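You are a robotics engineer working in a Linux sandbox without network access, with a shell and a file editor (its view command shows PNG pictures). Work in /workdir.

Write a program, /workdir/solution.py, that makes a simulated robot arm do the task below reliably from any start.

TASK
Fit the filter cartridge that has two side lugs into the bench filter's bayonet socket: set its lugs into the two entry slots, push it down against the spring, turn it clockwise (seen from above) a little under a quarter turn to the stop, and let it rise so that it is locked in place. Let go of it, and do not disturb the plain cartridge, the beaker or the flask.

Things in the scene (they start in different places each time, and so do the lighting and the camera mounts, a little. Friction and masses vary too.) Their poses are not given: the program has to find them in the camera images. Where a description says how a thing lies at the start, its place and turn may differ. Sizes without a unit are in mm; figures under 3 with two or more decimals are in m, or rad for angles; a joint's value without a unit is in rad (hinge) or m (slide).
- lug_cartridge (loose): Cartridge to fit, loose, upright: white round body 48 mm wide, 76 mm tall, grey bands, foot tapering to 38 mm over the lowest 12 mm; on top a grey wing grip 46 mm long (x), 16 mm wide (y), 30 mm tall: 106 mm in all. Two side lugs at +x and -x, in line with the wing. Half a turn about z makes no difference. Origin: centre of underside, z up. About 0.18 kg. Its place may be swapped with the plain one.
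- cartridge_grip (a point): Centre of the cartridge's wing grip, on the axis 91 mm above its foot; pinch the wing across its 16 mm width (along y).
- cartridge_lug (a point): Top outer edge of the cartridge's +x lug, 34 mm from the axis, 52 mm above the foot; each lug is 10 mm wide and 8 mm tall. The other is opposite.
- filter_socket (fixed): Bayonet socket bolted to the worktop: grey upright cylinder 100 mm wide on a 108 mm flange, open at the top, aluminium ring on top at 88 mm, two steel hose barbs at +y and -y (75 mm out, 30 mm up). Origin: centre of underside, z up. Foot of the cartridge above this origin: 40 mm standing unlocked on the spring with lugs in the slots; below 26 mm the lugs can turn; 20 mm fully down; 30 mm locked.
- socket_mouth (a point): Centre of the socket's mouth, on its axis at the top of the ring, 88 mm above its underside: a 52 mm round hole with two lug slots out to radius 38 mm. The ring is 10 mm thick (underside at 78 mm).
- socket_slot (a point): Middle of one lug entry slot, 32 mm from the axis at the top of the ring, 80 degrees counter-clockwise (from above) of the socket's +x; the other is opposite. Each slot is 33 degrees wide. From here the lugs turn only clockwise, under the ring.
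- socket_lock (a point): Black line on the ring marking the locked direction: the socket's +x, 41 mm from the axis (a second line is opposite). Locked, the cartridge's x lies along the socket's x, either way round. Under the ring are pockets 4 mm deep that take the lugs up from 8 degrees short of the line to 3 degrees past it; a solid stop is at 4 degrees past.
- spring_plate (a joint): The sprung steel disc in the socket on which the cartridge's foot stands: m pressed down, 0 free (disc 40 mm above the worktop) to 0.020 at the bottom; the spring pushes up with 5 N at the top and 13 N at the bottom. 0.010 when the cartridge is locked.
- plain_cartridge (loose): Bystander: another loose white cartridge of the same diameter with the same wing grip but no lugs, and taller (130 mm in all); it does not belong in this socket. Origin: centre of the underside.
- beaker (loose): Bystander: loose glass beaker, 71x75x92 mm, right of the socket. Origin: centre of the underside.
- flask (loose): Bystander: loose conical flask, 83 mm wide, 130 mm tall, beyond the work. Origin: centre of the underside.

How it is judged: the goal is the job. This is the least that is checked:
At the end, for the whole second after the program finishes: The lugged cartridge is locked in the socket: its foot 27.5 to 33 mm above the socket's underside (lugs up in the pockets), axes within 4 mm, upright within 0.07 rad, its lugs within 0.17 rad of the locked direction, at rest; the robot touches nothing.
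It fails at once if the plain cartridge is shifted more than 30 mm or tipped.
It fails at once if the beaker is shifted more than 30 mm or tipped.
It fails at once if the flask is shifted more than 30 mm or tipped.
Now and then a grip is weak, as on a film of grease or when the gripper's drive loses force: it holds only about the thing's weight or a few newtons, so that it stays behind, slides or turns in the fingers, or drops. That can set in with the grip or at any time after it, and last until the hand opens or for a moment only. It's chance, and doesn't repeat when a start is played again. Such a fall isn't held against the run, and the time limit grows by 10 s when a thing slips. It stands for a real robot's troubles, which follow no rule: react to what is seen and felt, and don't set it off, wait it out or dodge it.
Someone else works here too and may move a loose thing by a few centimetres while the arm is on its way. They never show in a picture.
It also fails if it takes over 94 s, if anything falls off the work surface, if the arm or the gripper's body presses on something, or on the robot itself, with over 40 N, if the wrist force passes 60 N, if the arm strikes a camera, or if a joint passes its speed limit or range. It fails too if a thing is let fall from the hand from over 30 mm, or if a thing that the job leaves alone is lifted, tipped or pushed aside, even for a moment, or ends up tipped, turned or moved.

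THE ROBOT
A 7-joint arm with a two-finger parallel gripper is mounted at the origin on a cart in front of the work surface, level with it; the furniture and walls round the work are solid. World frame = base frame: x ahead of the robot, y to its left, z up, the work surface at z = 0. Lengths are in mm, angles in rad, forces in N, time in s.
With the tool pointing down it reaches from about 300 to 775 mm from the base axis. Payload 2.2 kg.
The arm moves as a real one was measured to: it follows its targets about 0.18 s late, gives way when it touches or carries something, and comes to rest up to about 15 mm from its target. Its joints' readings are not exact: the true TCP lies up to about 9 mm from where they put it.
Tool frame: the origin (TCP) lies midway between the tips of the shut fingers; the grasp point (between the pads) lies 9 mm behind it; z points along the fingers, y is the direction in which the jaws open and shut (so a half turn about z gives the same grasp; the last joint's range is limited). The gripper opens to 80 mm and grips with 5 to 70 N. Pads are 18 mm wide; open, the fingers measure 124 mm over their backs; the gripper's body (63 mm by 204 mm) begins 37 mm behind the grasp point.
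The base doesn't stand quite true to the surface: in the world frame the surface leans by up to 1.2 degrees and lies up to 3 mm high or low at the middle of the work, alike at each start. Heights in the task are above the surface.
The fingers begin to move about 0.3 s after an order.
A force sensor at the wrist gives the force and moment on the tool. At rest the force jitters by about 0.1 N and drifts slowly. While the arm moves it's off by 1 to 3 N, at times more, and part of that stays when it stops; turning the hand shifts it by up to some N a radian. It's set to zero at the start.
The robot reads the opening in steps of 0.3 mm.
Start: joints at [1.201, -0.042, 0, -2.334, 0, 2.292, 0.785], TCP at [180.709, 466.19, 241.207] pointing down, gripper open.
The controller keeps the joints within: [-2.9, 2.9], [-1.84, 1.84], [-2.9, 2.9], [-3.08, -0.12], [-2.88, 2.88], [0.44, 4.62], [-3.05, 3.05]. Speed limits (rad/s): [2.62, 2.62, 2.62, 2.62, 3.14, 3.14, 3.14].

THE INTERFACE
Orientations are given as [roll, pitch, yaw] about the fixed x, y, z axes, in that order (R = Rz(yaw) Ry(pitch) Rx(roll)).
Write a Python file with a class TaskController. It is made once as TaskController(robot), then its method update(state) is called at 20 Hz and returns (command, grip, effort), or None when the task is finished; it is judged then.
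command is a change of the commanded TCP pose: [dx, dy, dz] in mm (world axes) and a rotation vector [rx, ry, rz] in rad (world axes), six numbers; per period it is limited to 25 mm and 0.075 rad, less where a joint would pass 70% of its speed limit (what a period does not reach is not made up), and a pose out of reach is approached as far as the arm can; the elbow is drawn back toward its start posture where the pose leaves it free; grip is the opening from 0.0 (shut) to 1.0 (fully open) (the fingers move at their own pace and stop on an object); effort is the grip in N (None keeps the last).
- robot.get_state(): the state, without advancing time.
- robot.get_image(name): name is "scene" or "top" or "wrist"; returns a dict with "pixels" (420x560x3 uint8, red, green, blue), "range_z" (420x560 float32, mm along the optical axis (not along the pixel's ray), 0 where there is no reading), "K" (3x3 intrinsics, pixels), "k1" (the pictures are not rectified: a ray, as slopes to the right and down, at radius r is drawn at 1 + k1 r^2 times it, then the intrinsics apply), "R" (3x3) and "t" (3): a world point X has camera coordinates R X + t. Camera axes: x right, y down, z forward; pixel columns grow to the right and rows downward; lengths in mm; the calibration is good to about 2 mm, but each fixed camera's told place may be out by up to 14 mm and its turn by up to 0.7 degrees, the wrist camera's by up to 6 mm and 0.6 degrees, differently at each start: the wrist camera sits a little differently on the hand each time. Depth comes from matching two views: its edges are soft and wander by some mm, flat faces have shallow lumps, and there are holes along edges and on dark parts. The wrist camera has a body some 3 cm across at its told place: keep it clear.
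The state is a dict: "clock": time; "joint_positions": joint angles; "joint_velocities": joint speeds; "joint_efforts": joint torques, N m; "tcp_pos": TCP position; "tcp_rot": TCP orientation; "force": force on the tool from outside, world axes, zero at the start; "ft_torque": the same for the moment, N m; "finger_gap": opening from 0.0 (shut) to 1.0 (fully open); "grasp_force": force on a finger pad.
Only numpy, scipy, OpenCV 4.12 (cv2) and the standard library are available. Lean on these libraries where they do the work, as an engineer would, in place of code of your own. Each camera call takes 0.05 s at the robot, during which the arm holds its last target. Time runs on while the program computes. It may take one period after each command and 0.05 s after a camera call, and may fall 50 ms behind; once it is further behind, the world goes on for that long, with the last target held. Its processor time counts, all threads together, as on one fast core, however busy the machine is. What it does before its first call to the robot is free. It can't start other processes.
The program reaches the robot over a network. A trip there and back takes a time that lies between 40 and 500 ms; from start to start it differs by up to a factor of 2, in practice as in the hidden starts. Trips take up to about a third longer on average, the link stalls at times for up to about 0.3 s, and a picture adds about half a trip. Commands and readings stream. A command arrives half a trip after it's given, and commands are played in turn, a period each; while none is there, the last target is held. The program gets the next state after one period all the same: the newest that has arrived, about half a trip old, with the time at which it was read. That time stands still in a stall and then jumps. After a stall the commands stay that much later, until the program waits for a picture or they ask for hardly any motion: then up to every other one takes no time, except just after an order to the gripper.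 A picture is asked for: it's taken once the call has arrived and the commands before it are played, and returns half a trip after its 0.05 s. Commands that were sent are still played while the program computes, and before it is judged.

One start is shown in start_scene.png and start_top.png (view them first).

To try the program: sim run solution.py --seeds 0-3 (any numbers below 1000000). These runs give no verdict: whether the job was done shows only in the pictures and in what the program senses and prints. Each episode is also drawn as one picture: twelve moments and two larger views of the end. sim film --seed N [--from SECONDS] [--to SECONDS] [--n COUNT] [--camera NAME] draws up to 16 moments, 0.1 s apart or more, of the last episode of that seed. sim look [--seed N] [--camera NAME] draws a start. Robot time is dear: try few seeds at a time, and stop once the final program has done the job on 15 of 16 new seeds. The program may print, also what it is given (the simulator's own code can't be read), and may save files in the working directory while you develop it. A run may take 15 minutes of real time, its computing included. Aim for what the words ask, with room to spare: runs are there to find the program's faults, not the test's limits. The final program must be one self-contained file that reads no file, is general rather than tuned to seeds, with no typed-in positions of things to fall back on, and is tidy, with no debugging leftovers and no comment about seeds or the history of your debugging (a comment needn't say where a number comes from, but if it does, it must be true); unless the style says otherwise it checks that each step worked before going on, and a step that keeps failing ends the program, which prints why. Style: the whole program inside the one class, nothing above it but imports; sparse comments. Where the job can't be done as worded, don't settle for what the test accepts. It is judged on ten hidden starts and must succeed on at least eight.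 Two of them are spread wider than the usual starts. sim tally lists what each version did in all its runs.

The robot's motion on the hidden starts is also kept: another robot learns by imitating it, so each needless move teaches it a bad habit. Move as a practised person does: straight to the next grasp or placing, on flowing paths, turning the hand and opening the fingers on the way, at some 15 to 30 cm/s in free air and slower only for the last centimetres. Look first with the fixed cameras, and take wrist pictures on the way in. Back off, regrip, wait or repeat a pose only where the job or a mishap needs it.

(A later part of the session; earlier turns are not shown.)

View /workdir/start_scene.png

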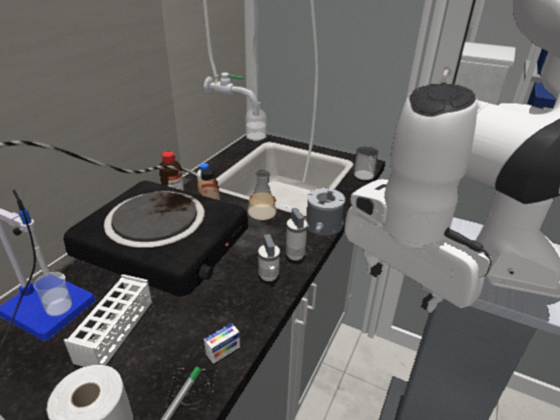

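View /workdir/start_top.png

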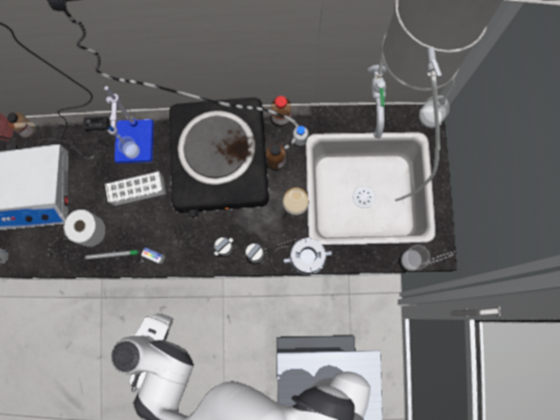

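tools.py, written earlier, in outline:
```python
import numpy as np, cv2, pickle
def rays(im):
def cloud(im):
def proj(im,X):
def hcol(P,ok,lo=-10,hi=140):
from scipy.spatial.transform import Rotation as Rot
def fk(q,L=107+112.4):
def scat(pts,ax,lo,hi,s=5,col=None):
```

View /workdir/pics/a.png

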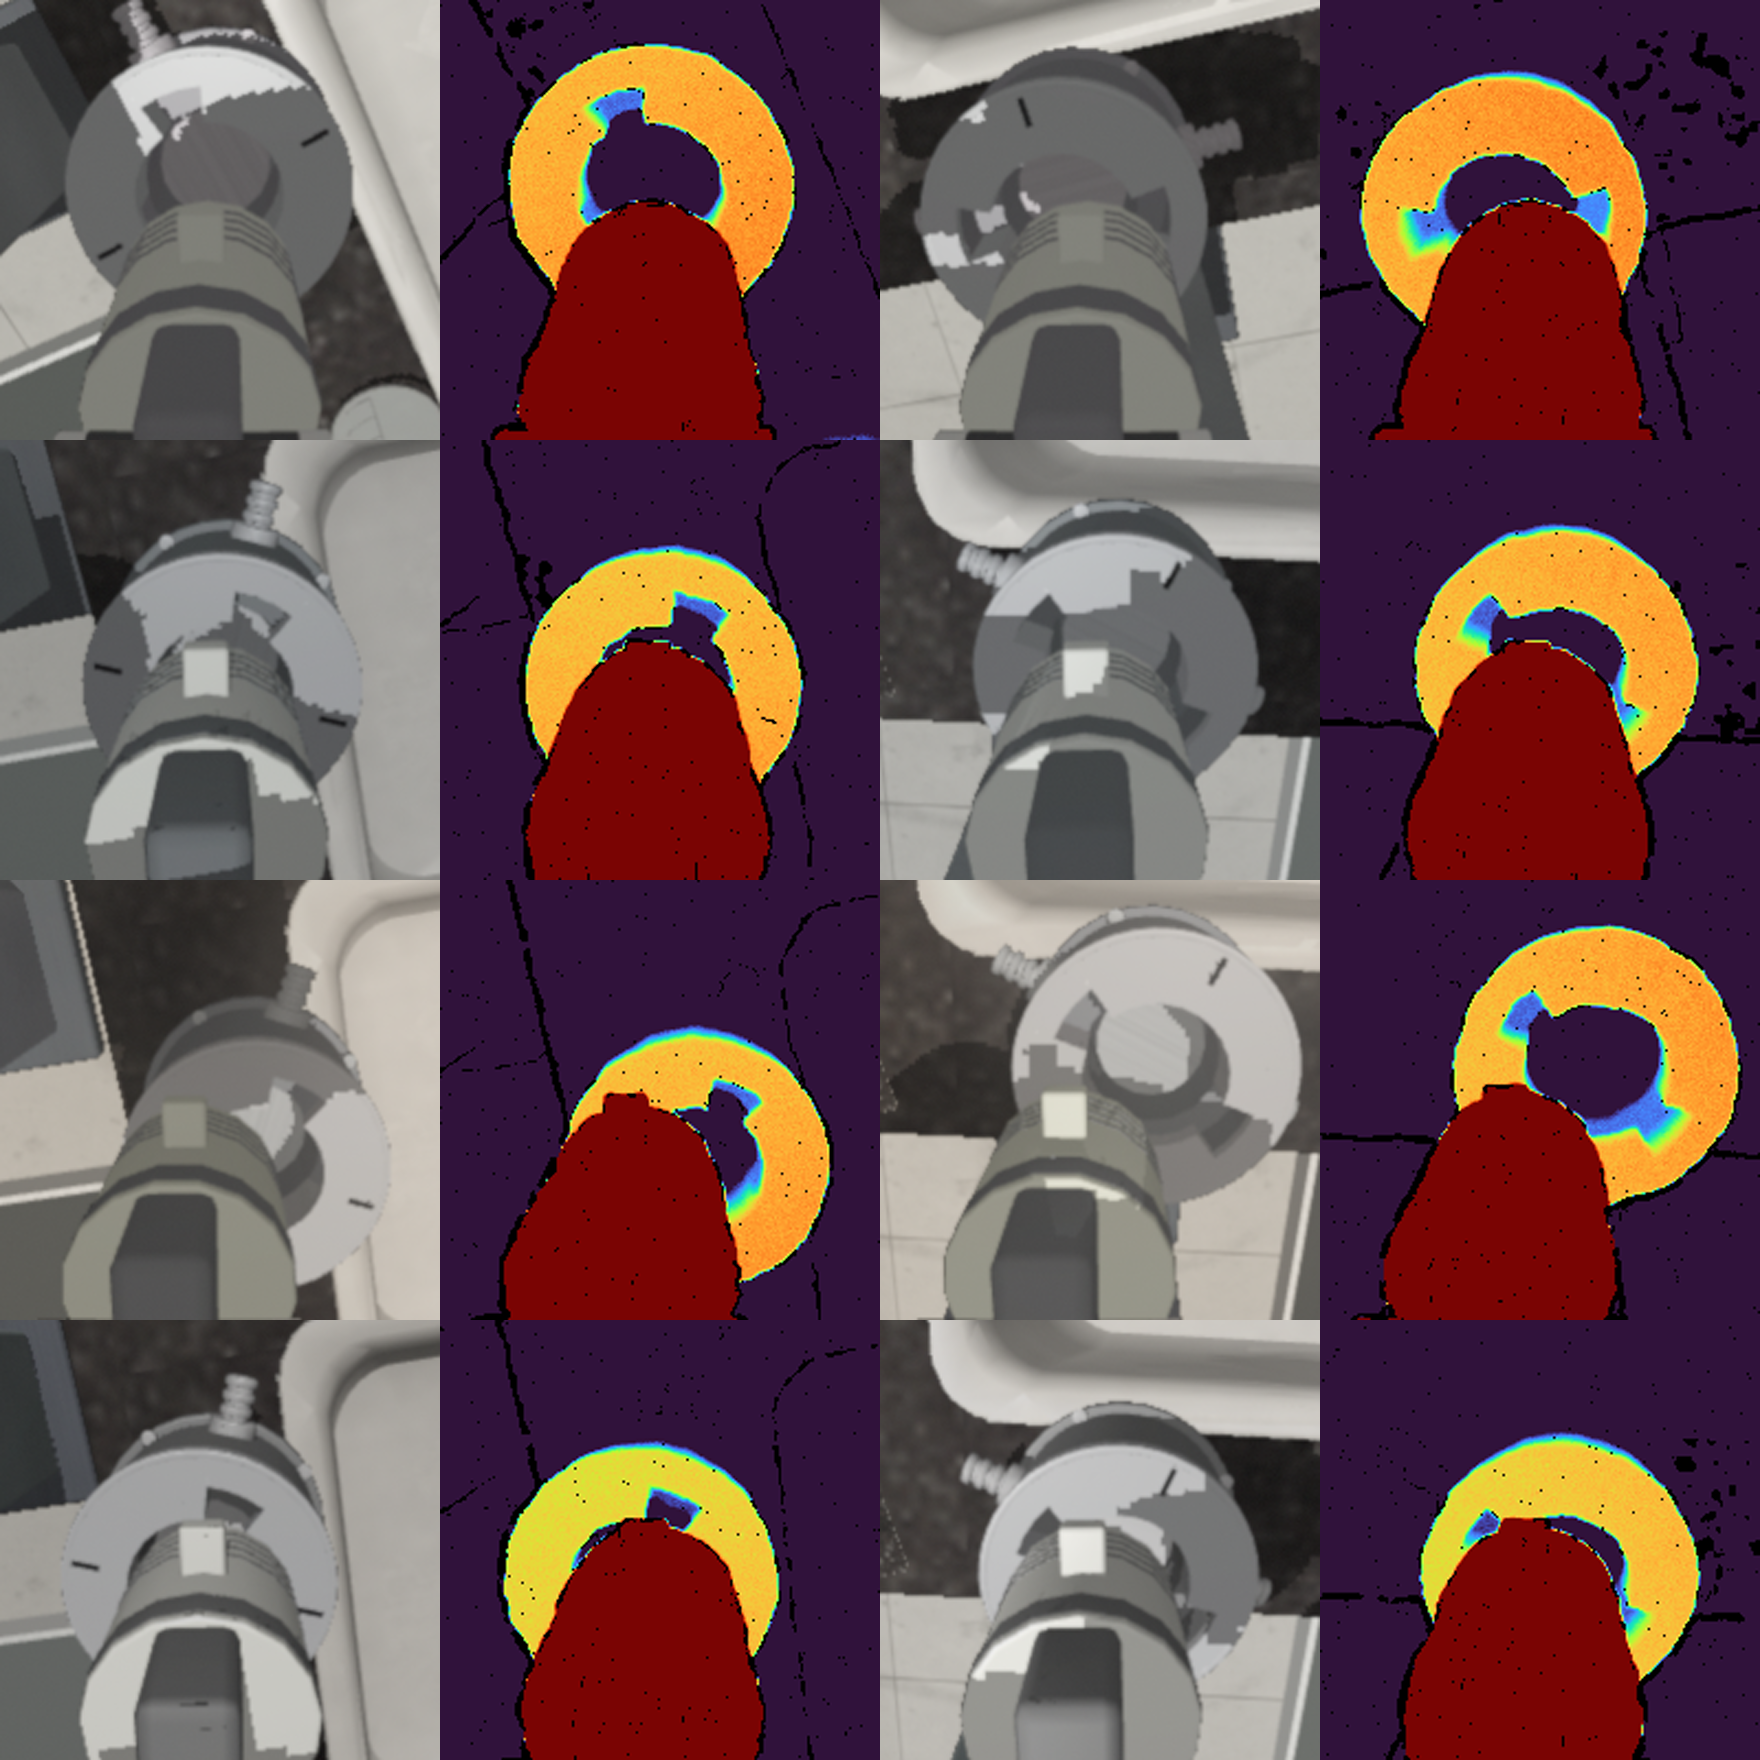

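```bash
cd /workdir; cat > solution.py <<'E'
from collections import deque

import cv2
import numpy as np
from scipy import ndimage
from scipy.interpolate import BPoly
from scipy.optimize import least_squares
from scipy.spatial.transform import Rotation


class TaskController:
    """Fits the lugged cartridge into the bayonet socket.

    Frames are 4x4 matrices. A hand pose is [x, y, z, tilt x, tilt y, yaw], with no tilt
    meaning straight down. Every step is a generator that yields once per control period.
    """

    PERIOD = 0.05
    SPEED, TURN_SPEED = 320.0, 1.2
    ATTEMPTS = 5
    GRIP_FORCE, OPENING = 60.0, 44.0

    BODY_TOP, WING_TOP, PLAIN_TOP, RING_TOP = 76.0, 106.0, 130.0, 88.0
    FOOT_FREE, FOOT_LOCKED, FOOT_DOWN = 40.0, 30.0, 20.0
    SLOT, STOP, POCKET = np.radians([80.0, -4.0, -2.0])

    # Per joint: modified DH parameters (a, d, alpha in quarter turns) and friction lag in rad.
    LINKS = ((0, 333, 0), (0, 0, -1), (0, 316, 1), (82.5, 0, 1), (-82.5, 384, -1), (0, 0, 1), (88, 0, 1))
    FRICTION_LAG = np.array([3, 10, 3, 13, 12, 7, 28]) * 1e-3
    SAG = 0.6  # mm the arm gives way per N of vertical load

    CELL = 4.0
    MAP_ORIGIN, MAP_SHAPE = np.array([200.0, -800.0]), (160, 400)
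    FLIP = np.diag([1.0, -1.0, -1.0, 1.0])

    class Failure(Exception):
        pass

    def __init__(self, robot):
        self.robot = robot
        self.state = robot.get_state()
        self.goal = self.pose_of(self.tool(), self.state["tcp_rot"][2])
        self.sent = self.goal.copy()
        self.trim = np.zeros(6)
        self.lead = np.zeros(7)
        self.history = deque([self.goal.copy()] * 20, maxlen=20)
        self.trimmed_axes = np.ones(6)
        self.opening = 80.0
        self.rays = {}
        self.socket_seen = False
        self.steps = self.run()

    def update(self, state):
        self.state = state
        try:
            next(self.steps)
        except StopIteration:
            return None
        except self.Failure as reason:
            print("Giving up:", reason)
            return None
        return self.servo(), self.opening / 80.0, self.GRIP_FORCE

    # ---- The job ----

    def run(self):
        cartridge = self.survey()
        for attempt in range(self.ATTEMPTS + 1):
            cartridge = yield from self.inspect(cartridge)
            if self.is_locked(cartridge):
                print("The cartridge is locked in the socket.")
                return
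            if attempt == self.ATTEMPTS:
                raise self.Failure("the cartridge is still not locked after %d attempts" % attempt)
            if not (yield from self.pick(cartridge)):
                trouble = "the fingers did not close on the wing"
            elif self.in_socket(cartridge):
                trouble = yield from self.lock()
            else:
                trouble = (yield from self.carry()) or (yield from self.lock())
            if trouble:
                print("Trying again:", trouble)
            cartridge = yield from self.release()

    def inspect(self, expected):
        """Goes to above where the cartridge should be and returns its frame as seen from there."""
        self.opening = self.OPENING
        target = self.hand_over(expected, self.WING_TOP + 52)
        high = max(self.goal[2], target[2])
        via = [[*self.goal[:2], high]] if self.goal[2] < target[2] else []
        yield from self.glide(target, via + [[*target[:2], high]])
        view = self.look()
        cartridge = self.find_standing(view, expected)
        if cartridge is None:
            raise self.Failure("the cartridge is not in sight")
        if not self.socket_seen:
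            self.align_survey(view, cartridge)
        self.tall = np.vstack([self.tall, view["points"][view["height"] > self.PLAIN_TOP - 10]])
        if self.in_socket(cartridge):
            self.refit_socket(view)
        return cartridge

    def pick(self, cartridge):
        # Pinch higher up if the gripper's body would come down over something tall.
        around = self.apply(np.linalg.inv(cartridge), self.tall)
        crowded = np.any(np.all(abs(around[:, :2]) < [55, 125], axis=1) & (around[:, 2] > 118))
        target = self.hand_over(cartridge, 92.0 if crowded else 84.0)
        self.opening = self.OPENING
        self.unloaded = self.state["force"].copy()
        self.held = np.linalg.inv(self.frame_of(target)) @ cartridge
        above = [*target[:2], self.goal[2] - 10]
        blocked = lambda: self.load() > 8
        if not (yield from self.glide(target, [above, above], least=1.1, abort=blocked)):
            return False
        yield from self.wait(lambda: blocked() or self.is_at(target, 2.5, 0.05), 1.5)
        if blocked():
            return False
        self.opening = 0.0
        yield from self.wait(lambda: self.state["grasp_force"] > 3 or self.gap() < 10, 2.5)
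        self.held = np.linalg.inv(self.tool()) @ cartridge
        return 13 < self.gap() < 19

    def carry(self):
        """Brings the held cartridge over the socket and measures both; returns what went wrong, if anything."""
        target = self.hand_holding(self.in_mouth(self.RING_TOP + 28, self.SLOT))
        start, span = self.goal[:3], target[:2] - self.goal[:2]
        along = np.clip((self.tall[:, :2] - start[:2]) @ span / (span @ span), 0, 1)
        in_way = np.linalg.norm(self.tall[:, :2] - start[:2] - np.outer(along, span), axis=1) < 55
        high = target[2] + (45 if in_way.any() else 8)
        corners = [[*start[:2], high], [*target[:2], high]]
        if not (yield from self.glide(target, corners, rounding=35 if in_way.any() else 70, abort=self.is_empty)):
            return "the cartridge slipped out of the fingers"
        view = self.look()
        if self.is_empty():
            return "the cartridge slipped out of the fingers"
        self.refit_socket(view)
        cartridge, quality = self.fit_cartridge(view, view["tool"] @ self.held, reach=16)
        if quality < 0.6:
            raise self.Failure("the cartridge in the hand cannot be made out")
        self.held = np.linalg.inv(view["tool"]) @ cartridge
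        self.unloaded = self.state["force"].copy()

    def lock(self):
        """Pushes the held cartridge down, turns it to the stop and lets it rise into the pockets."""
        foot, turn = self.seat(self.tool() @ self.held)
        entering = foot > self.RING_TOP
        down = self.hand_holding(self.in_mouth(self.FOOT_DOWN, self.SLOT if entering else turn))
        mouth = self.hand_holding(self.in_mouth(self.RING_TOP + 12, self.SLOT))
        self.trimmed_axes[2] = 0
        jammed = lambda: self.is_empty() or (self.load() > 14 and self.foot() > self.FOOT_FREE - 2)
        down[2] -= 16 * self.SAG
        via = [[*mouth[:2], self.goal[2] - 3]] if entering else []
        if entering:
            yield from self.glide(mouth, via, least=0.6)
        yield from self.glide(down, least=1.6, abort=jammed)
        for tick in range(100):
            if jammed():
                return "the cartridge did not go into the socket"
            if self.load() > 15 and self.foot() < self.FOOT_DOWN + 4:
                break
            if tick > 10:
                self.goal[2] -= 0.3
            yield
        else:
            return "the cartridge could not be pushed right down"

        self.trimmed_axes[5] = 0
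        target = self.hand_holding(self.in_mouth(self.FOOT_DOWN, self.STOP - 0.03))
        target[2] = self.goal[2]
        free = self.state["ft_torque"][2]
        stopped = lambda: self.state["ft_torque"][2] - free > 0.5 or not 13 < self.gap() < 18
        yield from self.glide(target, abort=stopped)
        for tick in range(60):
            if stopped():
                break
            if tick > 10:
                self.goal[5] -= 0.003
            yield
        short = self.seat(self.tool() @ self.held)[1] - self.STOP
        if not stopped() or abs(short) > 0.12:
            return "the turn did not end at the stop"

        # The pockets end just before the stop, so ease back a little while rising.
        target = self.hand_holding(self.in_mouth(self.FOOT_LOCKED + 1, self.POCKET + short))
        yield from self.glide(target, [[*target[:2], self.goal[2]]], least=0.9)
        yield from self.wait(lambda: self.load() < 7, 1.0)

    def release(self):
        """Opens the fingers and returns where the cartridge is expected to be."""
        cartridge = self.tool() @ self.held
        self.opening = self.OPENING
        yield from self.wait(lambda: self.gap() > 22, 2.0)
        self.trimmed_axes[:] = 1
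        return cartridge

    # ---- Senses and checks ----

    def tool(self):
        return self.frame(self.state["tcp_pos"], Rotation.from_euler("xyz", self.state["tcp_rot"]))

    def gap(self):
        return 80.0 * self.state["finger_gap"]

    def load(self):
        return self.state["force"][2] - self.unloaded[2]

    def is_empty(self):
        return self.gap() < 10

    def is_at(self, pose, distance, angle):
        error = abs(self.pose_of(self.tool(), pose[5]) - pose)
        return error[:3].max() < distance and error[3:].max() < angle

    def seat(self, cartridge):
        """Height of the foot in the socket and the lugs' angle from the lock line."""
        local = np.linalg.inv(self.socket) @ cartridge
        return local[2, 3], self.half_turns(self.heading(local), self.SLOT / 2)

    def foot(self):
        return self.seat(self.tool() @ self.held)[0]

    def in_socket(self, cartridge):
        offset = cartridge[:3, 3] - self.socket[:3, 3]
        return np.hypot(*offset[:2]) < 15 and offset[2] < self.RING_TOP

    def is_locked(self, cartridge):
        foot, turn = self.seat(cartridge)
        return self.in_socket(cartridge) and abs(foot - self.FOOT_LOCKED) < 2 and abs(turn - self.POCKET) < 0.13

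    # ---- Motion ----

    def servo(self):
        """The next command: the goal, plus a lead against joint friction, plus an integral trim."""
        jacobian = self.jacobian(self.state["joint_positions"])
        travel = np.linalg.pinv(jacobian) @ self.twist(self.history[-1], self.goal)
        self.lead += (np.sign(travel) * self.FRICTION_LAG - self.lead) * np.minimum(abs(travel) / 0.006, 0.4)
        self.history.append(self.goal.copy())

        # Readings are late by an uncertain time: only what no recent goal explains counts as error.
        recent = np.array(self.history)[:-7]
        slack = np.array([0.7, 0.7, 0.7, 0.005, 0.005, 0.005])
        actual = self.pose_of(self.tool(), recent[-1, 5])
        error = np.clip(actual, recent.min(0) - slack, recent.max(0) + slack) - actual
        self.trim += 0.04 * self.trimmed_axes * np.clip(error, -8 * slack, 8 * slack)

        wanted = self.goal + jacobian @ self.lead + self.trim
        step = self.twist(self.sent, wanted)
        share = 1 / max(1.0, np.linalg.norm(step[:3]) / 24, np.linalg.norm(step[3:]) / 0.072)
        before, self.sent = self.sent, self.sent + share * (wanted - self.sent)
        return self.twist(before, self.sent)

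    def glide(self, target, corners=(), rounding=60.0, least=0.5, abort=lambda: False):
        """Minimum-jerk move to a pose along a polyline with rounded corners; False if aborted."""
        start = self.goal.copy()
        knots = np.array([start[:3], *corners, target[:3]])
        path = [knots[0]]
        for before, corner, after in zip(knots, knots[1:], knots[2:]):
            ends = [corner + (end - corner) * min(0.5, rounding / (np.linalg.norm(end - corner) + 1e-6))
                    for end in (before, after)]
            path.extend(BPoly(np.array([ends[0], corner, ends[1]])[:, None], [0, 1])(np.linspace(0, 1, 15)))
        path = np.array([*path, knots[-1]])
        distance = np.r_[0, np.cumsum(np.linalg.norm(np.diff(path, axis=0), axis=1) + 1e-9)]
        turn = target[3:] - start[3:]
        duration = max(least, 1.875 * distance[-1] / self.SPEED, 1.875 * np.linalg.norm(turn) / self.TURN_SPEED)
        for phase in np.linspace(0, 1, round(duration / self.PERIOD) + 1)[1:]:
            if abort():
                return False
            done = phase ** 3 * (10 - 15 * phase + 6 * phase ** 2)
            position = [np.interp(done * distance[-1], distance, axis) for axis in path.T]
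            self.goal = np.r_[position, start[3:] + done * turn]
            yield
        return True

    def wait(self, condition, timeout):
        for _ in range(round(timeout / self.PERIOD)):
            if condition():
                return True
            yield
        return False

    def adopt_rest_pose(self):
        """Takes the pose the arm has come to rest in as the goal, without moving it."""
        self.state = self.robot.get_state()
        actual = self.pose_of(self.tool(), self.goal[5])
        self.trim += self.goal - actual
        self.goal = actual
        self.history.extend([actual.copy()] * len(self.history))

    def hand_over(self, cartridge, height):
        """Hand pose on the cartridge's axis, jaws across the wing, fingertips at the given height."""
        pose = self.pose_of(cartridge @ self.frame([0, 0, height]) @ self.FLIP, 0.0)
        entry = self.entry_yaw()
        preferred = entry - self.SLOT / 2 if self.in_socket(cartridge) else (entry + self.goal[5]) / 2
        pose[5] = self.half_turns(pose[5], preferred)
        return pose

    def hand_holding(self, cartridge):
        """Hand pose that puts the held cartridge at the given frame in or over the socket."""
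        yaw = self.entry_yaw() - self.SLOT / 2
        half_turn = self.frame([0, 0, 0], Rotation.from_euler("z", np.pi))
        poses = [self.pose_of(frame @ np.linalg.inv(self.held), yaw) for frame in (cartridge, cartridge @ half_turn)]
        return min(poses, key=lambda pose: abs(pose[5] - yaw))

    def entry_yaw(self):
        """The hand's yaw at the slots that leaves the last joint room for the turn."""
        bearing = np.arctan2(self.socket[1, 3], self.socket[0, 3])
        return self.half_turns(self.heading(self.socket) + self.SLOT, bearing + 1.5)

    def in_mouth(self, foot, turn):
        return self.socket @ self.frame([0, 0, foot], Rotation.from_euler("z", turn))

    # ---- Pictures ----

    def picture(self, name):
        """A camera image with a 3D point per pixel."""
        image = self.robot.get_image(name)
        depth = image["range_z"]
        if name not in self.rays:
            pixels = np.indices(depth.shape[::-1], dtype=np.float32).T.reshape(-1, 1, 2)
            slopes = cv2.undistortPoints(pixels, np.asarray(image["K"]), np.array([image["k1"], 0, 0, 0]))
            self.rays[name] = np.dstack([slopes.reshape(*depth.shape, 2), np.ones_like(depth)])
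        camera = np.linalg.inv(self.frame(image["t"], Rotation.from_matrix(image["R"])))
        return image, camera, self.rays[name] * depth[..., None]

    def survey(self):
        """Finds the socket and the cartridge roughly from above, and calibrates the wrist camera."""
        image, camera, local = self.picture("top")
        seen = image["range_z"] > 0
        points, colours = self.apply(camera, local[seen]), image["pixels"][seen].astype(float)
        reach = np.hypot(points[:, 0], points[:, 1])
        bench = points[(points[:, 0] > 250) & (reach < 800) & (abs(points[:, 2]) < 35)]
        points[:, 2] = self.height_above(self.fit_plane(bench[::3], (15, 10, 7)), points)
        self.relief = self.raster(points, np.clip(points[:, 2], -25, 200))
        white = self.raster(points, colours.min(1) / np.maximum(colours.max(1), 1) * (colours.max(1) > 70))

        centre = self.match(lambda r: np.select([r < 26, r < 50], [self.FOOT_FREE, self.RING_TOP]), 60, 0)
        radius, bearing = self.polar(points, centre)
        barbs = (abs(radius - 66) < 10) & (abs(points[:, 2] - 30) < 16)
        yaw = self.axis_angle(bearing[barbs]) + np.pi / 2
        self.socket = self.frame([*centre, 0], Rotation.from_euler("z", yaw))

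        profile = lambda r: np.select([r < 13, r < 25], [self.WING_TOP - 3, self.BODY_TOP + 6])
        centre = self.match(profile, 40, 40 * (1 - ndimage.uniform_filter(white, 9)))
        radius, bearing = self.polar(points, centre)
        lid = (radius < 19) & (points[:, 2] > 60)
        shade = colours[lid].mean() - colours[lid].mean(1)
        self.tall = points[(abs(points[:, 2] - 160) < 42) & (radius > 30) & (points[:, 0] > 300) & (reach < 800)]

        self.calibrate_wrist()
        return self.frame([*centre, 0], Rotation.from_euler("z", self.axis_angle(bearing[lid], shade)))

    def raster(self, points, values):
        """Mean of the values over each cell of the bench map."""
        edges = [low + self.CELL * (np.arange(n + 1) - 0.5) for low, n in zip(self.MAP_ORIGIN, self.MAP_SHAPE)]
        total, count = (ndimage.gaussian_filter(np.histogram2d(*points[:, :2].T, edges, weights=weights)[0], 0.6)
                        for weights in (values, None))
        return (total / np.maximum(count, 1e-6)).astype(np.float32)

    def match(self, profile, radius, penalty):
        """Place within reach where the bench map best fits a round height profile."""
        span = np.arange(-radius, radius + 1, self.CELL)
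        radii = np.hypot(*np.meshgrid(span, span))
        template = ndimage.gaussian_filter(profile(radii).astype(np.float32), 1.0)
        mask = (radii <= radius).astype(np.float32)
        relief = np.pad(np.maximum(self.relief, 0), len(span) // 2)
        misfit = np.sqrt(abs(cv2.matchTemplate(relief, template, cv2.TM_SQDIFF, mask=mask)) / mask.sum()) + penalty
        places = np.moveaxis(np.indices(self.MAP_SHAPE), 0, -1) * self.CELL + self.MAP_ORIGIN
        misfit[abs(np.linalg.norm(places, axis=2) - 540) > 240] = np.inf
        best = np.unravel_index(misfit.argmin(), misfit.shape)
        if misfit[best] > 28:
            raise self.Failure("the socket or the cartridge is not in the top camera's picture")
        return places[best]

    def calibrate_wrist(self):
        """Corrects the wrist camera's place on the hand by where it sees the finger pads."""
        _, camera, local = self.picture("wrist")
        self.told_mount = np.linalg.inv(self.tool()) @ camera
        points = self.apply(self.told_mount, local[self.solid(local[..., 2])])
        points = points[np.all(abs(points - [0, 0, -12]) < [20, 58, 16], axis=1)][::2]
        centre, half = np.array([0, self.gap() / 2 + 4, -9.2]), np.array([8.8, 4, 9.2])

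        def distance(shift, chosen):
            moved = chosen + shift
            moved[:, 1] = abs(moved[:, 1])
            return self.box(moved - centre, half)

        shift = np.zeros(3)
        for tolerance in (6, 3, 1.5):
            pads = points[abs(points[:, 1] + shift[1]) < self.gap() / 2 + 4 + tolerance / 2]
            shift = least_squares(distance, shift, args=(pads,), loss="cauchy", f_scale=tolerance / 3).x
        self.mount = self.frame(shift) @ self.told_mount

    def look(self):
        """A wrist picture as points in the world, without the hand's own."""
        image, camera, local = self.picture("wrist")
        tool = camera @ np.linalg.inv(self.told_mount)
        self.adopt_rest_pose()
        keep = self.solid(local[..., 2])
        in_hand = self.apply(self.mount, local[keep])
        own = (in_hand[:, 2] < 3) & (abs(in_hand[:, 0]) < 16) & (abs(in_hand[:, 1]) > self.gap() / 2 - 2)
        own |= in_hand[:, 2] < -38
        points = self.apply(tool, in_hand[~own])
        self.bench = self.fit_plane(points[abs(points[:, 2]) < 20][::20], (8, 4, 2))
        return {"image": image, "tool": tool, "camera": tool @ self.mount, "local": local,
                "points": points, "height": self.height_above(self.bench, points)}

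    def align_survey(self, view, cartridge):
        """Takes the top camera's offset out of the survey by laying the wrist picture over the bench map."""
        use = (self.polar(view["points"], cartridge[:2, 3])[0] > 40) & (abs(view["height"] - 50) < 250)
        points, height = view["points"][use][::40], np.clip(view["height"][use][::40], -25, 200)
        shifts = np.mgrid[-44:45:self.CELL, -44:45:self.CELL].reshape(2, -1).T
        cells = np.rint((points[:, :2] - shifts[:, None] - self.MAP_ORIGIN) / self.CELL).astype(int)
        cells = np.clip(cells, 0, np.array(self.MAP_SHAPE) - 1)
        misfit = np.minimum(abs(self.relief[cells[..., 0], cells[..., 1]] - height), 25).mean(1)
        shift = shifts[misfit.argmin()]
        self.MAP_ORIGIN = self.MAP_ORIGIN + shift
        self.tall[:, :2] += shift
        self.socket = self.upright(self.bench, self.socket[:2, 3] + shift, 0, self.heading(self.socket))

    def find_standing(self, view, expected):
        """The upright lugged cartridge, found by the top of its wing; None if it is not there."""
        points, height = view["points"], view["height"]
        foot = self.height_above(self.bench, expected[:3, 3]) if self.in_socket(expected) else 0.0
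        slack = 16 if foot else 5
        radius = self.polar(points, expected[:2, 3])[0]
        near = (radius < (30 if foot else 130)) & (height > foot + self.WING_TOP - slack)
        points, height = points[near], height[near]
        if not len(points):
            return None
        cells = ((points[:, :2] - points[:, :2].min(0)) / 2).astype(int)
        top = np.zeros(cells.max(0) + 1)
        np.maximum.at(top, tuple(cells.T), height)
        labels, count = ndimage.label(ndimage.maximum_filter(top, 2) > 0)
        best, best_quality = None, 0.6
        for label in range(1, count + 1):
            blob = labels[tuple(cells.T)] == label
            level = np.percentile(height[blob], 90)
            wing = points[blob & (height > level - 3), :2]
            if len(wing) < 200 or level > foot + self.WING_TOP + slack:
                continue
            axis = np.linalg.eigh(np.cov(wing.T))[1][:, 1]
            guess = self.upright(self.bench, wing.mean(0), level - self.WING_TOP, np.arctan2(axis[1], axis[0]))
            cartridge, quality = self.fit_cartridge(view, guess, reach=6, lowest=70 if foot else 12, upright=True)
            if quality > best_quality:
                best, best_quality = cartridge, quality
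        return best

    def fit_cartridge(self, view, guess, reach, lowest=12, upright=False):
        """Fits the cartridge's shape to the points near a guess; returns its frame and the share that fit."""
        free = [0, 1, 2, 5] if upright else list(range(6))
        middle = self.frame([0, 0, self.BODY_TOP])

        def moved(values):
            change = np.zeros(6)
            change[free] = values
            return middle @ self.frame(change[:3], Rotation.from_rotvec(change[3:] / 40)) @ np.linalg.inv(middle)

        def distance(values, points):
            return self.cartridge_distance(self.apply(np.linalg.inv(moved(values)), points))

        points = self.apply(np.linalg.inv(guess), view["points"])
        points = points[(np.hypot(points[:, 0], points[:, 1]) < 40 + reach) & (points[:, 2] > lowest)]
        points = points[::max(1, len(points) // 1500)]
        values = np.zeros(len(free))
        for tolerance in (reach, 4):
            near = points[abs(distance(values, points)) < tolerance]
            if len(near) < 100:
                return guess, 0.0
            values = least_squares(distance, values, args=(near,), loss="cauchy", f_scale=tolerance / 4,
                                   max_nfev=15, ftol=1e-4).x
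        error = abs(distance(values, points))
        return guess @ moved(values), np.sum(error < 1.5) / np.sum(error < 8)

    def cartridge_distance(self, points):
        radial = np.c_[np.hypot(points[:, 0], points[:, 1]), points[:, 2] - 38]
        return np.minimum.reduce([self.box(radial, [24, 38]),
                                  self.box(points - [0, 0, 88], [23, 8, 18]),
                                  self.box(points - [0, 0, 48], [34, 5, 4])])

    def refit_socket(self, view):
        """Fits the ring's plane, then its outline with the slots, then the black lock lines."""
        points = view["points"]
        ring = (self.polar(points, self.socket[:2, 3])[0] < 65) & (abs(view["height"] - self.RING_TOP) < 5)
        if ring.sum() < 600:
            raise self.Failure("the socket's ring is not in sight")
        plane = self.fit_plane(points[ring], (3, 1.5, 1.5))

        # Each pixel's ray either ends on the ring's plane, passes through it or is hidden before it.
        camera, depth = view["camera"], view["local"][..., 2]
        rays = self.rays["wrist"][depth > 0] @ camera[:3, :3].T
        length = -self.height_above(plane, camera[:3, 3]) / (rays[:, 2] - rays[:, :2] @ plane[:2])
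        crossings = camera[:3, 3] + rays * length[:, None]
        beyond = depth[depth > 0] - length
        use = (self.polar(crossings, self.socket[:2, 3])[0] < 85) & (beyond > -3) & (length > 0)
        use &= ~ndimage.maximum_filter((depth > 0) & (depth < length[use].min() - 5), 5)[depth > 0]
        spots, on_ring = crossings[use, :2], beyond[use] < 2.5
        grey = view["image"]["pixels"][depth > 0][use].mean(1)

        def mismatch(place, softness, stride):
            radius, bearing = self.polar(spots[::stride], place[:2])
            from_slot = abs(self.half_turns(bearing - place[2] / 40 - self.SLOT, 0))
            slot = np.maximum(radius - 38, radius * (from_slot - np.radians(16.5)))
            inside = np.minimum.reduce([50 - radius, radius - 26, slot])
            return 0.5 + 0.5 * np.tanh(inside / softness) - on_ring[::stride]

        place = least_squares(mismatch, [*self.socket[:2, 3], 0], args=(6, 7), ftol=1e-3).x
        turns = 40 * np.radians(np.arange(0, 180, 4))
        place[2] = min(turns, key=lambda turn: np.sum(mismatch([*place[:2], turn], 1, 3) ** 2))
        place = least_squares(mismatch, place, args=(1, 2), ftol=1e-4).x
        if np.sum(mismatch(place, 0.5, 1) ** 2) > 0.2 * on_ring.sum():
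            raise self.Failure("what is seen does not match the socket's ring")

        yaw = place[2] / 40
        radius, bearing = self.polar(spots, place[:2])
        from_line = self.half_turns(bearing - yaw, 0)
        band = on_ring & (abs(radius - 42) < 3) & (abs(from_line) < 0.15)
        if band.sum() > 30:
            line = band & (grey < 0.65 * np.percentile(grey[band], 20))
            if line.sum() >= 6:
                yaw += from_line[line].mean()
        self.socket = self.upright(plane, place[:2], -self.RING_TOP, yaw)
        self.socket_seen = True

    # ---- Geometry ----

    @staticmethod
    def frame(position, rotation=Rotation.identity()):
        frame = np.eye(4)
        frame[:3, :3], frame[:3, 3] = rotation.as_matrix(), position
        return frame

    @staticmethod
    def apply(frame, points):
        return points @ frame[:3, :3].T + frame[:3, 3]

    @staticmethod
    def heading(frame):
        return np.arctan2(frame[1, 0], frame[0, 0])

    @staticmethod
    def half_turns(angle, near):
        return (angle - near + np.pi / 2) % np.pi - np.pi / 2 + near

    @staticmethod
    def axis_angle(bearings, weights=1.0):
        return np.angle(np.sum(weights * np.exp(2j * bearings))) / 2

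    @staticmethod
    def polar(points, centre):
        x, y = (points[:, :2] - centre).T
        return np.hypot(x, y), np.arctan2(y, x)

    @staticmethod
    def box(points, half):
        """Signed distance to a box centred on the origin."""
        excess = abs(points) - half
        return np.linalg.norm(np.maximum(excess, 0), axis=1) + np.minimum(excess.max(1), 0)

    @staticmethod
    def solid(depth):
        """Pixels that have a reading and are not smeared across an edge."""
        kernel = np.ones((3, 3), np.uint8)
        nearest = cv2.erode(np.where(depth > 0, depth, np.inf).astype(np.float32), kernel)
        return (depth > 0) & (cv2.dilate(depth, kernel) - nearest < 0.05 * depth)

    @staticmethod
    def height_above(plane, points):
        return points[..., 2] - points[..., :2] @ plane[:2] - plane[2]

    def fit_plane(self, points, tolerances):
        if len(points) < 50:
            raise self.Failure("the work surface is not in sight")
        plane = np.array([0, 0, np.median(points[:, 2])])
        for tolerance in tolerances:
            near = points[abs(self.height_above(plane, points)) < tolerance]
            plane = np.linalg.lstsq(np.c_[near[:, :2], np.ones(len(near))], near[:, 2], rcond=None)[0]
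        return plane

    def upright(self, plane, place, height, yaw):
        """A frame square to a plane, at a height above a place on it."""
        rotation = Rotation.from_rotvec([plane[1], -plane[0], 0]) * Rotation.from_euler("z", yaw)
        return self.frame([*place, place @ plane[:2] + plane[2]], rotation) @ self.frame([0, 0, height])

    def frame_of(self, pose):
        rotation = Rotation.from_rotvec([*pose[3:5], 0]) * Rotation.from_euler("z", pose[5])
        return self.frame(pose[:3], rotation) @ self.FLIP

    def pose_of(self, tool, near_yaw):
        rotation = Rotation.from_matrix((tool @ self.FLIP)[:3, :3])
        z, w = rotation.as_quat()[2:]
        yaw = 2 * self.half_turns(np.arctan2(z, w), near_yaw / 2)
        tilt = (rotation * Rotation.from_euler("z", -yaw)).as_rotvec()
        return np.r_[tool[:3, 3], tilt[:2], yaw]

    def twist(self, start, end):
        turn = self.frame_of(end)[:3, :3] @ self.frame_of(start)[:3, :3].T
        return np.r_[end[:3] - start[:3], Rotation.from_matrix(turn).as_rotvec()]

    def jacobian(self, joints):
        link, columns = np.eye(4), []
        for (a, d, alpha), angle in zip(self.LINKS, joints):
            rotation = Rotation.from_euler("XZ", [alpha * np.pi / 2, angle])
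            link = link @ self.frame(rotation.apply([0, 0, d]) + [a, 0, 0], rotation)
            columns.append(np.r_[np.cross(link[:3, 2], self.state["tcp_pos"] - link[:3, 3]), link[:3, 2]])
        return np.array(columns).T
E
cat > off.py <<'E'
import pickle,glob,time,numpy as np,cv2
from solution import TaskController as TC
from tools import Rot
np.set_printoptions(precision=1,suppress=True,linewidth=200)
def d(F): return np.r_[F[:3,3],Rot.from_matrix(F[:3,:3]).as_euler('xyz',degrees=True)]
class R:
    def get_state(s): return s.st
    def get_image(s,n): return s.im[n]
class T(TC):
    def match(s,*a):
        return super().match(*a)
if __name__=='__main__':
  S=[pickle.load(open(f'data/s{k}.pkl','rb')) for k in range(6)]
  for s in S:
    r=R();r.st=s['state'];r.im=s;c=T(r);t=time.time();ca=c.survey()
    print(d(ca),d(c.socket),c.mount[:3,3]-c.told_mount[:3,3],len(c.tall),time.time()-t)
  for f in sorted(glob.glob('data/p*.pkl')):
    log,pics=pickle.load(open(f,'rb'));P={t:(im,s1) for t,im,s0,s1 in pics}
    s=min(S,key=lambda s:abs(s['top']['t']-P['top'][0]['t']).sum())
    r=R();r.st=s['state'];r.im=dict(s);c=T(r);ca=c.survey();print(f,d(ca),d(c.socket),c.mount[:3,3]-c.told_mount[:3,3])
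    for t in P:
        if t in('top','socket_scene'):continue
        r.im['wrist'],r.st=P[t];t0=time.time();v=c.look();t1=time.time()
        if t in('hover_moving','hover','near'):
            ca=c.find_standing(v,ca);c.align_survey(v,ca);print(' ',t,d(ca),c.height_above(c.bench,ca[:3,3]).round(1),'sock',d(c.socket),end='')
        else:
            if t=='grasped':
                held=np.linalg.inv(v['tool'])@ca;print('   pre',d(c.FLIP@held))
            F,q=c.fit_cartridge(v,v['tool']@held,16);print(' ',t,d(c.FLIP@np.linalg.inv(v['tool'])@F),round(q,2),end='')
            if t!='grasped': c.refit_socket(v);print(d(c.socket),end='')
        print(' t %.2f %.2f'%(t1-t0,time.time()-t1))
E
OMP_NUM_THREADS=1 OPENBLAS_NUM_THREADS=1 python3 off.py
```

```text
[512.  296.    0.    0.    0.   37.6] [460.  -36.    0.    0.    0.  160.5] [ 5.2 -0.7 -1.7] 1304 0.19884014129638672
[524.  436.    0.    0.    0.  -77.7] [464. -40.   0.   0.   0. 169.] [ 3.7 -2.5  0.8] 1607 0.1586902141571045
[452.  244.    0.    0.    0.    0.4] [444.  -64.    0.    0.    0.   16.1] [-0.3 -0.6  1.7] 1393 0.16520404815673828
[496.  316.    0.    0.    0.  -28.3] [452.  -36.    0.    0.    0.  154.9] [2.7 3.8 0.2] 1504 0.16578340530395508
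[452.  312.    0.    0.    0.  -76.9] [436.   16.    0.    0.    0.  175.9] [-3.7 -1.7 -3.6] 1436 0.1581122875213623
[488.  392.    0.    0.    0.  -45.8] [476.  60.   0.   0.   0. 164.] [-0.2 -0.3 -5.8] 1388 0.15741991996765137
data/p137973.pkl [452.  244.    0.    0.    0.    0.4] [444.  -64.    0.    0.    0.   16.1] [-0.3 -0.6  1.7]
  hover_moving [445.1 270.    2.5   0.9   1.2 172.9] -0.4 sock [448.  -56.    8.7  -1.3  -0.7  16.1] t 0.01 0.10
  hover [445.2 269.9   2.5   0.9   1.2 173. ] -0.5 sock [448.  -56.    8.7  -1.3  -0.8  16.1] t 0.02 0.07
  near [445.3 271.3   2.6   0.7   1.3 172.7] -0.5 sock [448.  -52.    8.1  -1.2  -0.9  16.1] t 0.02 0.08
   pre [  -1.4    0.3  -91.5    0.5    1.8 -154.5]
  grasped [  -2.     0.   -91.7   -0.     1.5 -177.3] 0.99 t 0.02 0.05
  socket [  -1.9    0.3  -91.7   -0.1    1.5 -178.5] 1.0[440.2 -56.7   5.7  -1.8  -0.2   4.6] t 0.01 0.12
  socket0 [  -2.    -0.   -91.7    0.1    1.5 -177.4] 1.0[440.5 -56.1   5.9  -1.5  -0.3   5.3] t 0.01 0.10
data/p153736.pkl [524.  436.    0.    0.    0.  -77.7] [464. -40.   0.   0.   0. 169.] [ 3.7 -2.5  0.8]
  hover_moving [522.1 425.2   2.1  -0.5   1.9 110.3] 0.0 sock [460.  -44.   13.6   1.3   1.4 169. ] t 0.01 0.11
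  hover [522.  425.2   2.1  -0.5   1.9 109.9] 0.0 sock [460.  -44.   13.6   1.3   1.4 169. ] t 0.01 0.09
  near [521.5 426.4   1.9  -0.6   1.8 108.8] 0.0 sock [460.  -40.   13.3   1.3   1.4 169. ] t 0.01 0.10
   pre [ -1.6   1.2 -91.8  -0.9   1.8   2.6]
  grasped [ -0.4   1.1 -91.4   0.4   1.8   2.6] 1.0 t 0.02 0.04
  socket [ -0.6   1.2 -91.3   0.7   1.9   3.7] 1.0[456.4 -51.7   5.4   1.5   0.8 155.6] t 0.01 0.09
  socket0 [ -0.5   1.1 -91.3   0.6   1.8   3.1] 1.0[457.8 -50.5   5.4   1.    0.9 155.4] t 0.01 0.10
data/p158151.pkl [496.  316.    0.    0.    0.  -28.3] [452.  -36.    0.    0.    0.  154.9] [2.7 3.8 0.2]
  hover_moving [514.  289.5   3.8   0.5   2.  146.8] -0.3 sock [464.  -60.   12.2   0.8   1.9 154.9] t 0.01 0.09
  hover [514.  289.3   3.8   0.6   2.  151. ] -0.3 sock [468.  -60.   12.3   0.8   1.9 154.9] t 0.01 0.11
  near [512.7 289.7   2.9   0.5   2.  145.6] -0.3 sock [464.  -56.   11.4   0.8   1.9 155. ] t 0.01 0.09
   pre [ -4.8  -0.8 -92.    0.3   2.3  -1.3]
  grasped [ -3.5   0.  -92.2  -0.1   2.4   1.7] 1.0 t 0.01 0.06
  socket [ -9.1   0.  -93.3  -0.    5.3  -2.4] 0.99[459.3 -64.3   6.4   1.5   1.2 155. ] t 0.01 0.10
  socket0 [ -4.8   0.  -94.7   0.2   2.9  -2.4] 0.99[459.4 -64.    6.3   1.3   1.2 154.8] t 0.01 0.10
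data/p160586.pkl [512.  296.    0.    0.    0.   37.6] [460.  -36.    0.    0.    0.  160.5] [ 5.2 -0.7 -1.7]
  hover_moving [522.6 272.2   3.6  -0.3   2.  133.3] -0.1 sock [452.  -44.    8.6   0.6   1.9 160.5] t 0.01 0.08
  hover [522.4 271.9   3.5  -0.3   2.  132.8] -0.1 sock [452.  -44.    8.6   0.6   1.9 160.5] t 0.02 0.08
  near [520.9 272.5   2.9  -0.3   1.9 133.1] -0.1 sock [452.  -48.    8.1   0.6   1.8 160.5] t 0.02 0.09
   pre [ -0.5   0.3 -89.3  -0.5   2.2   3. ]
  grasped [  1.   -0.2 -89.3  -0.1   2.    2.4] 1.0 t 0.02 0.04
  socket [  0.8  -0.3 -89.3  -0.2   2.1   2.7] 1.0[448.5 -47.9   5.4   1.5   1.4 159.1] t 0.01 0.09
  socket0 [  0.8  -0.3 -89.2  -0.2   2.1   2.4] 1.0[447.2 -49.3   5.5   1.7   1.3 159. ] t 0.01 0.08
```

```bash
cd /workdir; python3 - <<'E'
s=open('solution.py').read()
def rep(a,b):
    global s
    assert s.count(a)==1,a
    s=s.replace(a,b)
rep('''        self.held = np.linalg.inv(self.tool()) @ cartridge
        return 13''','''        self.held[:3, 3] = self.apply(np.linalg.inv(self.tool()), cartridge[:3, 3]) * [1, 0, 1]
        return 13''')
rep('''view["tool"] @ self.held, reach=16)''','''view["tool"] @ self.held, free=[0, 1, 2, 4], reach=16)''')
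rep('''guess, reach=6, lowest=70 if foot else 12, upright=True)''','''guess, free=[0, 1, 2], reach=6, lowest=70 if foot else 12)''')
rep('''guess, reach, lowest=12, upright=False):''','''guess, free, reach, lowest=12):''')
rep('''        free = [0, 1, 2, 5] if upright else list(range(6))
''','')
rep('''self.heading(self.socket))

    def find''','''self.heading(self.socket))
        self.socket[2, 3] = cartridge[2, 3]

    def find''')
rep('''        ring = (self.polar(points, self.socket[:2, 3])[0] < 65) & (abs(view["height"] - self.RING_TOP) < 5)''',
'''        ring = self.polar(points, self.socket[:2, 3])[0] < 65
        ring &= abs(points[:, 2] - self.socket[2, 3] - self.RING_TOP) < 14''')
open('solution.py','w').write(s)
E
cat > wrap.py <<'E'


import pickle as _pk, sys as _sys
np.set_printoptions(precision=1, suppress=True, linewidth=200)
_Base = TaskController
def _d(F): return np.r_[F[:3,3],Rotation.from_matrix(F[:3,:3]).as_euler('xyz',degrees=True)]
class _Rob:
    def __init__(s, r): s.r=r; s.pics=[]
    def get_state(s): return s.r.get_state()
    def get_image(s, n):
        im=s.r.get_image(n); s.pics.append((n,im,s.r.get_state())); return im
class TaskController(_Base):
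    def __init__(s, r):
        s.log=[]; super().__init__(_Rob(r))
    def where(s):
        g=s.steps; n=[]
        while g is not None and g.gi_frame is not None:
            n.append(g.gi_code.co_name+(':%d'%g.gi_frame.f_lineno if len(n)==1 else '')); g=g.gi_yieldfrom
        return '/'.join(n[1:])
    def inspect(s,e):
        c=yield from super().inspect(e)
        print('%.1f seen'%s.state['clock'],_d(c),'exp',e[:3,3], ('seat %.1f %.1f'%(s.seat(c)[0],np.degrees(s.seat(c)[1])) + ' off %s'%(np.linalg.inv(s.socket)@c)[:2,3]) if s.in_socket(c) else '')
        return c
    def carry(s):
        a=_d(s.socket); h=_d(s.FLIP@s.held)
        t=yield from super().carry()
        print('%.1f socket'%s.state['clock'],_d(s.socket),'exp',a[[0,1,2,5]],'held',_d(s.FLIP@s.held),'exp',h[:3]); return t
    def update(s, st):
        try: c=super().update(st)
        except Exception:
            import traceback; traceback.print_exc(file=_sys.stdout); c=None
        if c is not None and hasattr(s,'fault'): c=s.fault(c)
        seat=s.seat(s.tool()@s.held) if hasattr(s,'held') else (0,0)
        off=(np.linalg.inv(s.socket)@s.tool()@s.held)[:2,3] if hasattr(s,'held') else np.zeros(2)
        s.log.append(dict(st=st,goal=s.goal.copy(),sent=s.sent.copy(),trim=s.trim.copy(),act=s.pose_of(s.tool(),s.goal[5]),w=s.where(),seat=seat,off=off,op=s.opening))
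        if c is None:
            k='r%d'%(abs(s.robot.pics[0][1]['t'][0])*1000); print(k)
            _pk.dump((s.log,s.robot.pics),open('/workdir/data/%s.pkl'%k,'wb'))
        return c
E
cat > go.sh <<'E'
cat solution.py wrap.py $2 > dev.py; sim run dev.py --seeds $1
E
cat > lg.py <<'E'
import pickle,sys,numpy as np
np.set_printoptions(precision=1,suppress=True,linewidth=220,floatmode='fixed',sign=' ')
log,pics=pickle.load(open(f'data/{sys.argv[1]}.pkl','rb'))
a,b,n=[float(x) for x in (sys.argv[2:]+['0','999','4'][len(sys.argv)-2:])]
u=np.array([1,1,1,57.3,57.3,57.3])
for l in log[::int(n)]:
    st=l['st']
    if a<=st['clock']<=b: print('%.2f'%st['clock'],l['w'][-22:].ljust(22),(l['goal']*u)[[0,1,2,5]],'e',(l['act']-l['goal'])*u,'F',st['force'],'M%.2f g%.1f/%.0f'%(st['ft_torque'][2],st['finger_gap']*80,st['grasp_force']),'seat %.1f %.1f'%(l['seat'][0],l['seat'][1]*57.3),l['off'],'dz%.1f'%(l['sent'][2]-l['act'][2]))
E
OMP_NUM_THREADS=1 python3 off.py | tail -32; bash go.sh 0-1
```

```text
[512.  296.    0.    0.    0.   37.6] [460.  -36.    0.    0.    0.  160.5] [ 5.2 -0.7 -1.7] 1304 0.1942000389099121
[524.  436.    0.    0.    0.  -77.7] [464. -40.   0.   0.   0. 169.] [ 3.7 -2.5  0.8] 1607 0.17027902603149414
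[452.  244.    0.    0.    0.    0.4] [444.  -64.    0.    0.    0.   16.1] [-0.3 -0.6  1.7] 1393 0.16531872749328613
[496.  316.    0.    0.    0.  -28.3] [452.  -36.    0.    0.    0.  154.9] [2.7 3.8 0.2] 1504 0.16929054260253906
[452.  312.    0.    0.    0.  -76.9] [436.   16.    0.    0.    0.  175.9] [-3.7 -1.7 -3.6] 1436 0.1611497402191162
[488.  392.    0.    0.    0.  -45.8] [476.  60.   0.   0.   0. 164.] [-0.2 -0.3 -5.8] 1388 0.15817856788635254
data/p137973.pkl [452.  244.    0.    0.    0.    0.4] [444.  -64.    0.    0.    0.   16.1] [-0.3 -0.6  1.7]
  hover_moving [445.1 270.    2.5   0.9   1.2 173. ] -0.4 sock [448.  -56.    2.5  -1.3  -0.7  16.1] t 0.02 0.10
  hover [445.2 269.9   2.5   0.9   1.2 172.8] -0.5 sock [448.  -56.    2.5  -1.3  -0.8  16.1] t 0.01 0.07
  near [445.2 271.3   2.6   0.7   1.3 173.8] -0.5 sock [448.  -52.    2.6  -1.2  -0.9  16.1] t 0.02 0.09
   pre [  -1.4    0.2  -91.5    0.5    1.8 -153.3]
seed 0: ran (25.16 s, 0.64 s of it while the program computed)
  peaks (forces smoothed over 0.04 s; joint_speed as a share of its limit): {'wrist_N': 23.34, 'joint_speed': 0.36}
  printed:
    4.1 seen [521.8 426.    2.1  -0.6   1.8 107.4] exp [524. 436.   0.] 
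    12.2 socket [456.7 -49.9   5.2   1.4   0.8 155.7] exp [460.  -44.    2.1 169. ] held [ -0.1   1.  -80.4  -0.    0.6   0. ] exp [ -1.9   0.  -81. ]
    23.5 seen [458.3 -48.7  35.    0.6   1.3 153.2] exp [458.2 -47.3  35.4] seat 30.0 -3.0 off [-0.5  0.3]
    The cartridge is locked in the socket.
    r153736
seed 1: ran (27.78 s, 0.63 s of it while the program computed)
  peaks (forces smoothed over 0.04 s; joint_speed as a share of its limit): {'wrist_N': 25.82, 'joint_speed': 0.54}
  printed:
    4.7 seen [513.4 290.1   3.7   0.6   2.  148.9] exp [496. 316.   0.] 
    12.6 socket [459.1 -63.7   6.    1.4   1.1 155.3] exp [464.  -56.    3.7 154.9] held [  1.5   1.  -90.3  -0.    0.6   0. ] exp [ -0.5   0.  -89.9]
    26.1 seen [459.4 -62.   35.5   1.    1.3 151.8] exp [460.  -60.8  33. ] seat 29.9 -4.0 off [-0.8 -0.3]
    The cartridge is locked in the socket.
    r158151
seed 0 drawn, picture: /workdir/pics/film_12_0.png
seed 1 drawn, picture: /workdir/pics/film_12_1.png
2 run
Traceback (most recent call last):
  File "/workdir/off.py", line 29, in <module>
    F,q=c.fit_cartridge(v,v['tool']@held,16);print(' ',t,d(c.FLIP@np.linalg.inv(v['tool'])@F),round(q,2),end='')
        ~~~~~~~~~~~~~~~^^^^^^^^^^^^^^^^^^^^^
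TypeError: TaskController.fit_cartridge() missing 1 required positional argument: 'reach'
```

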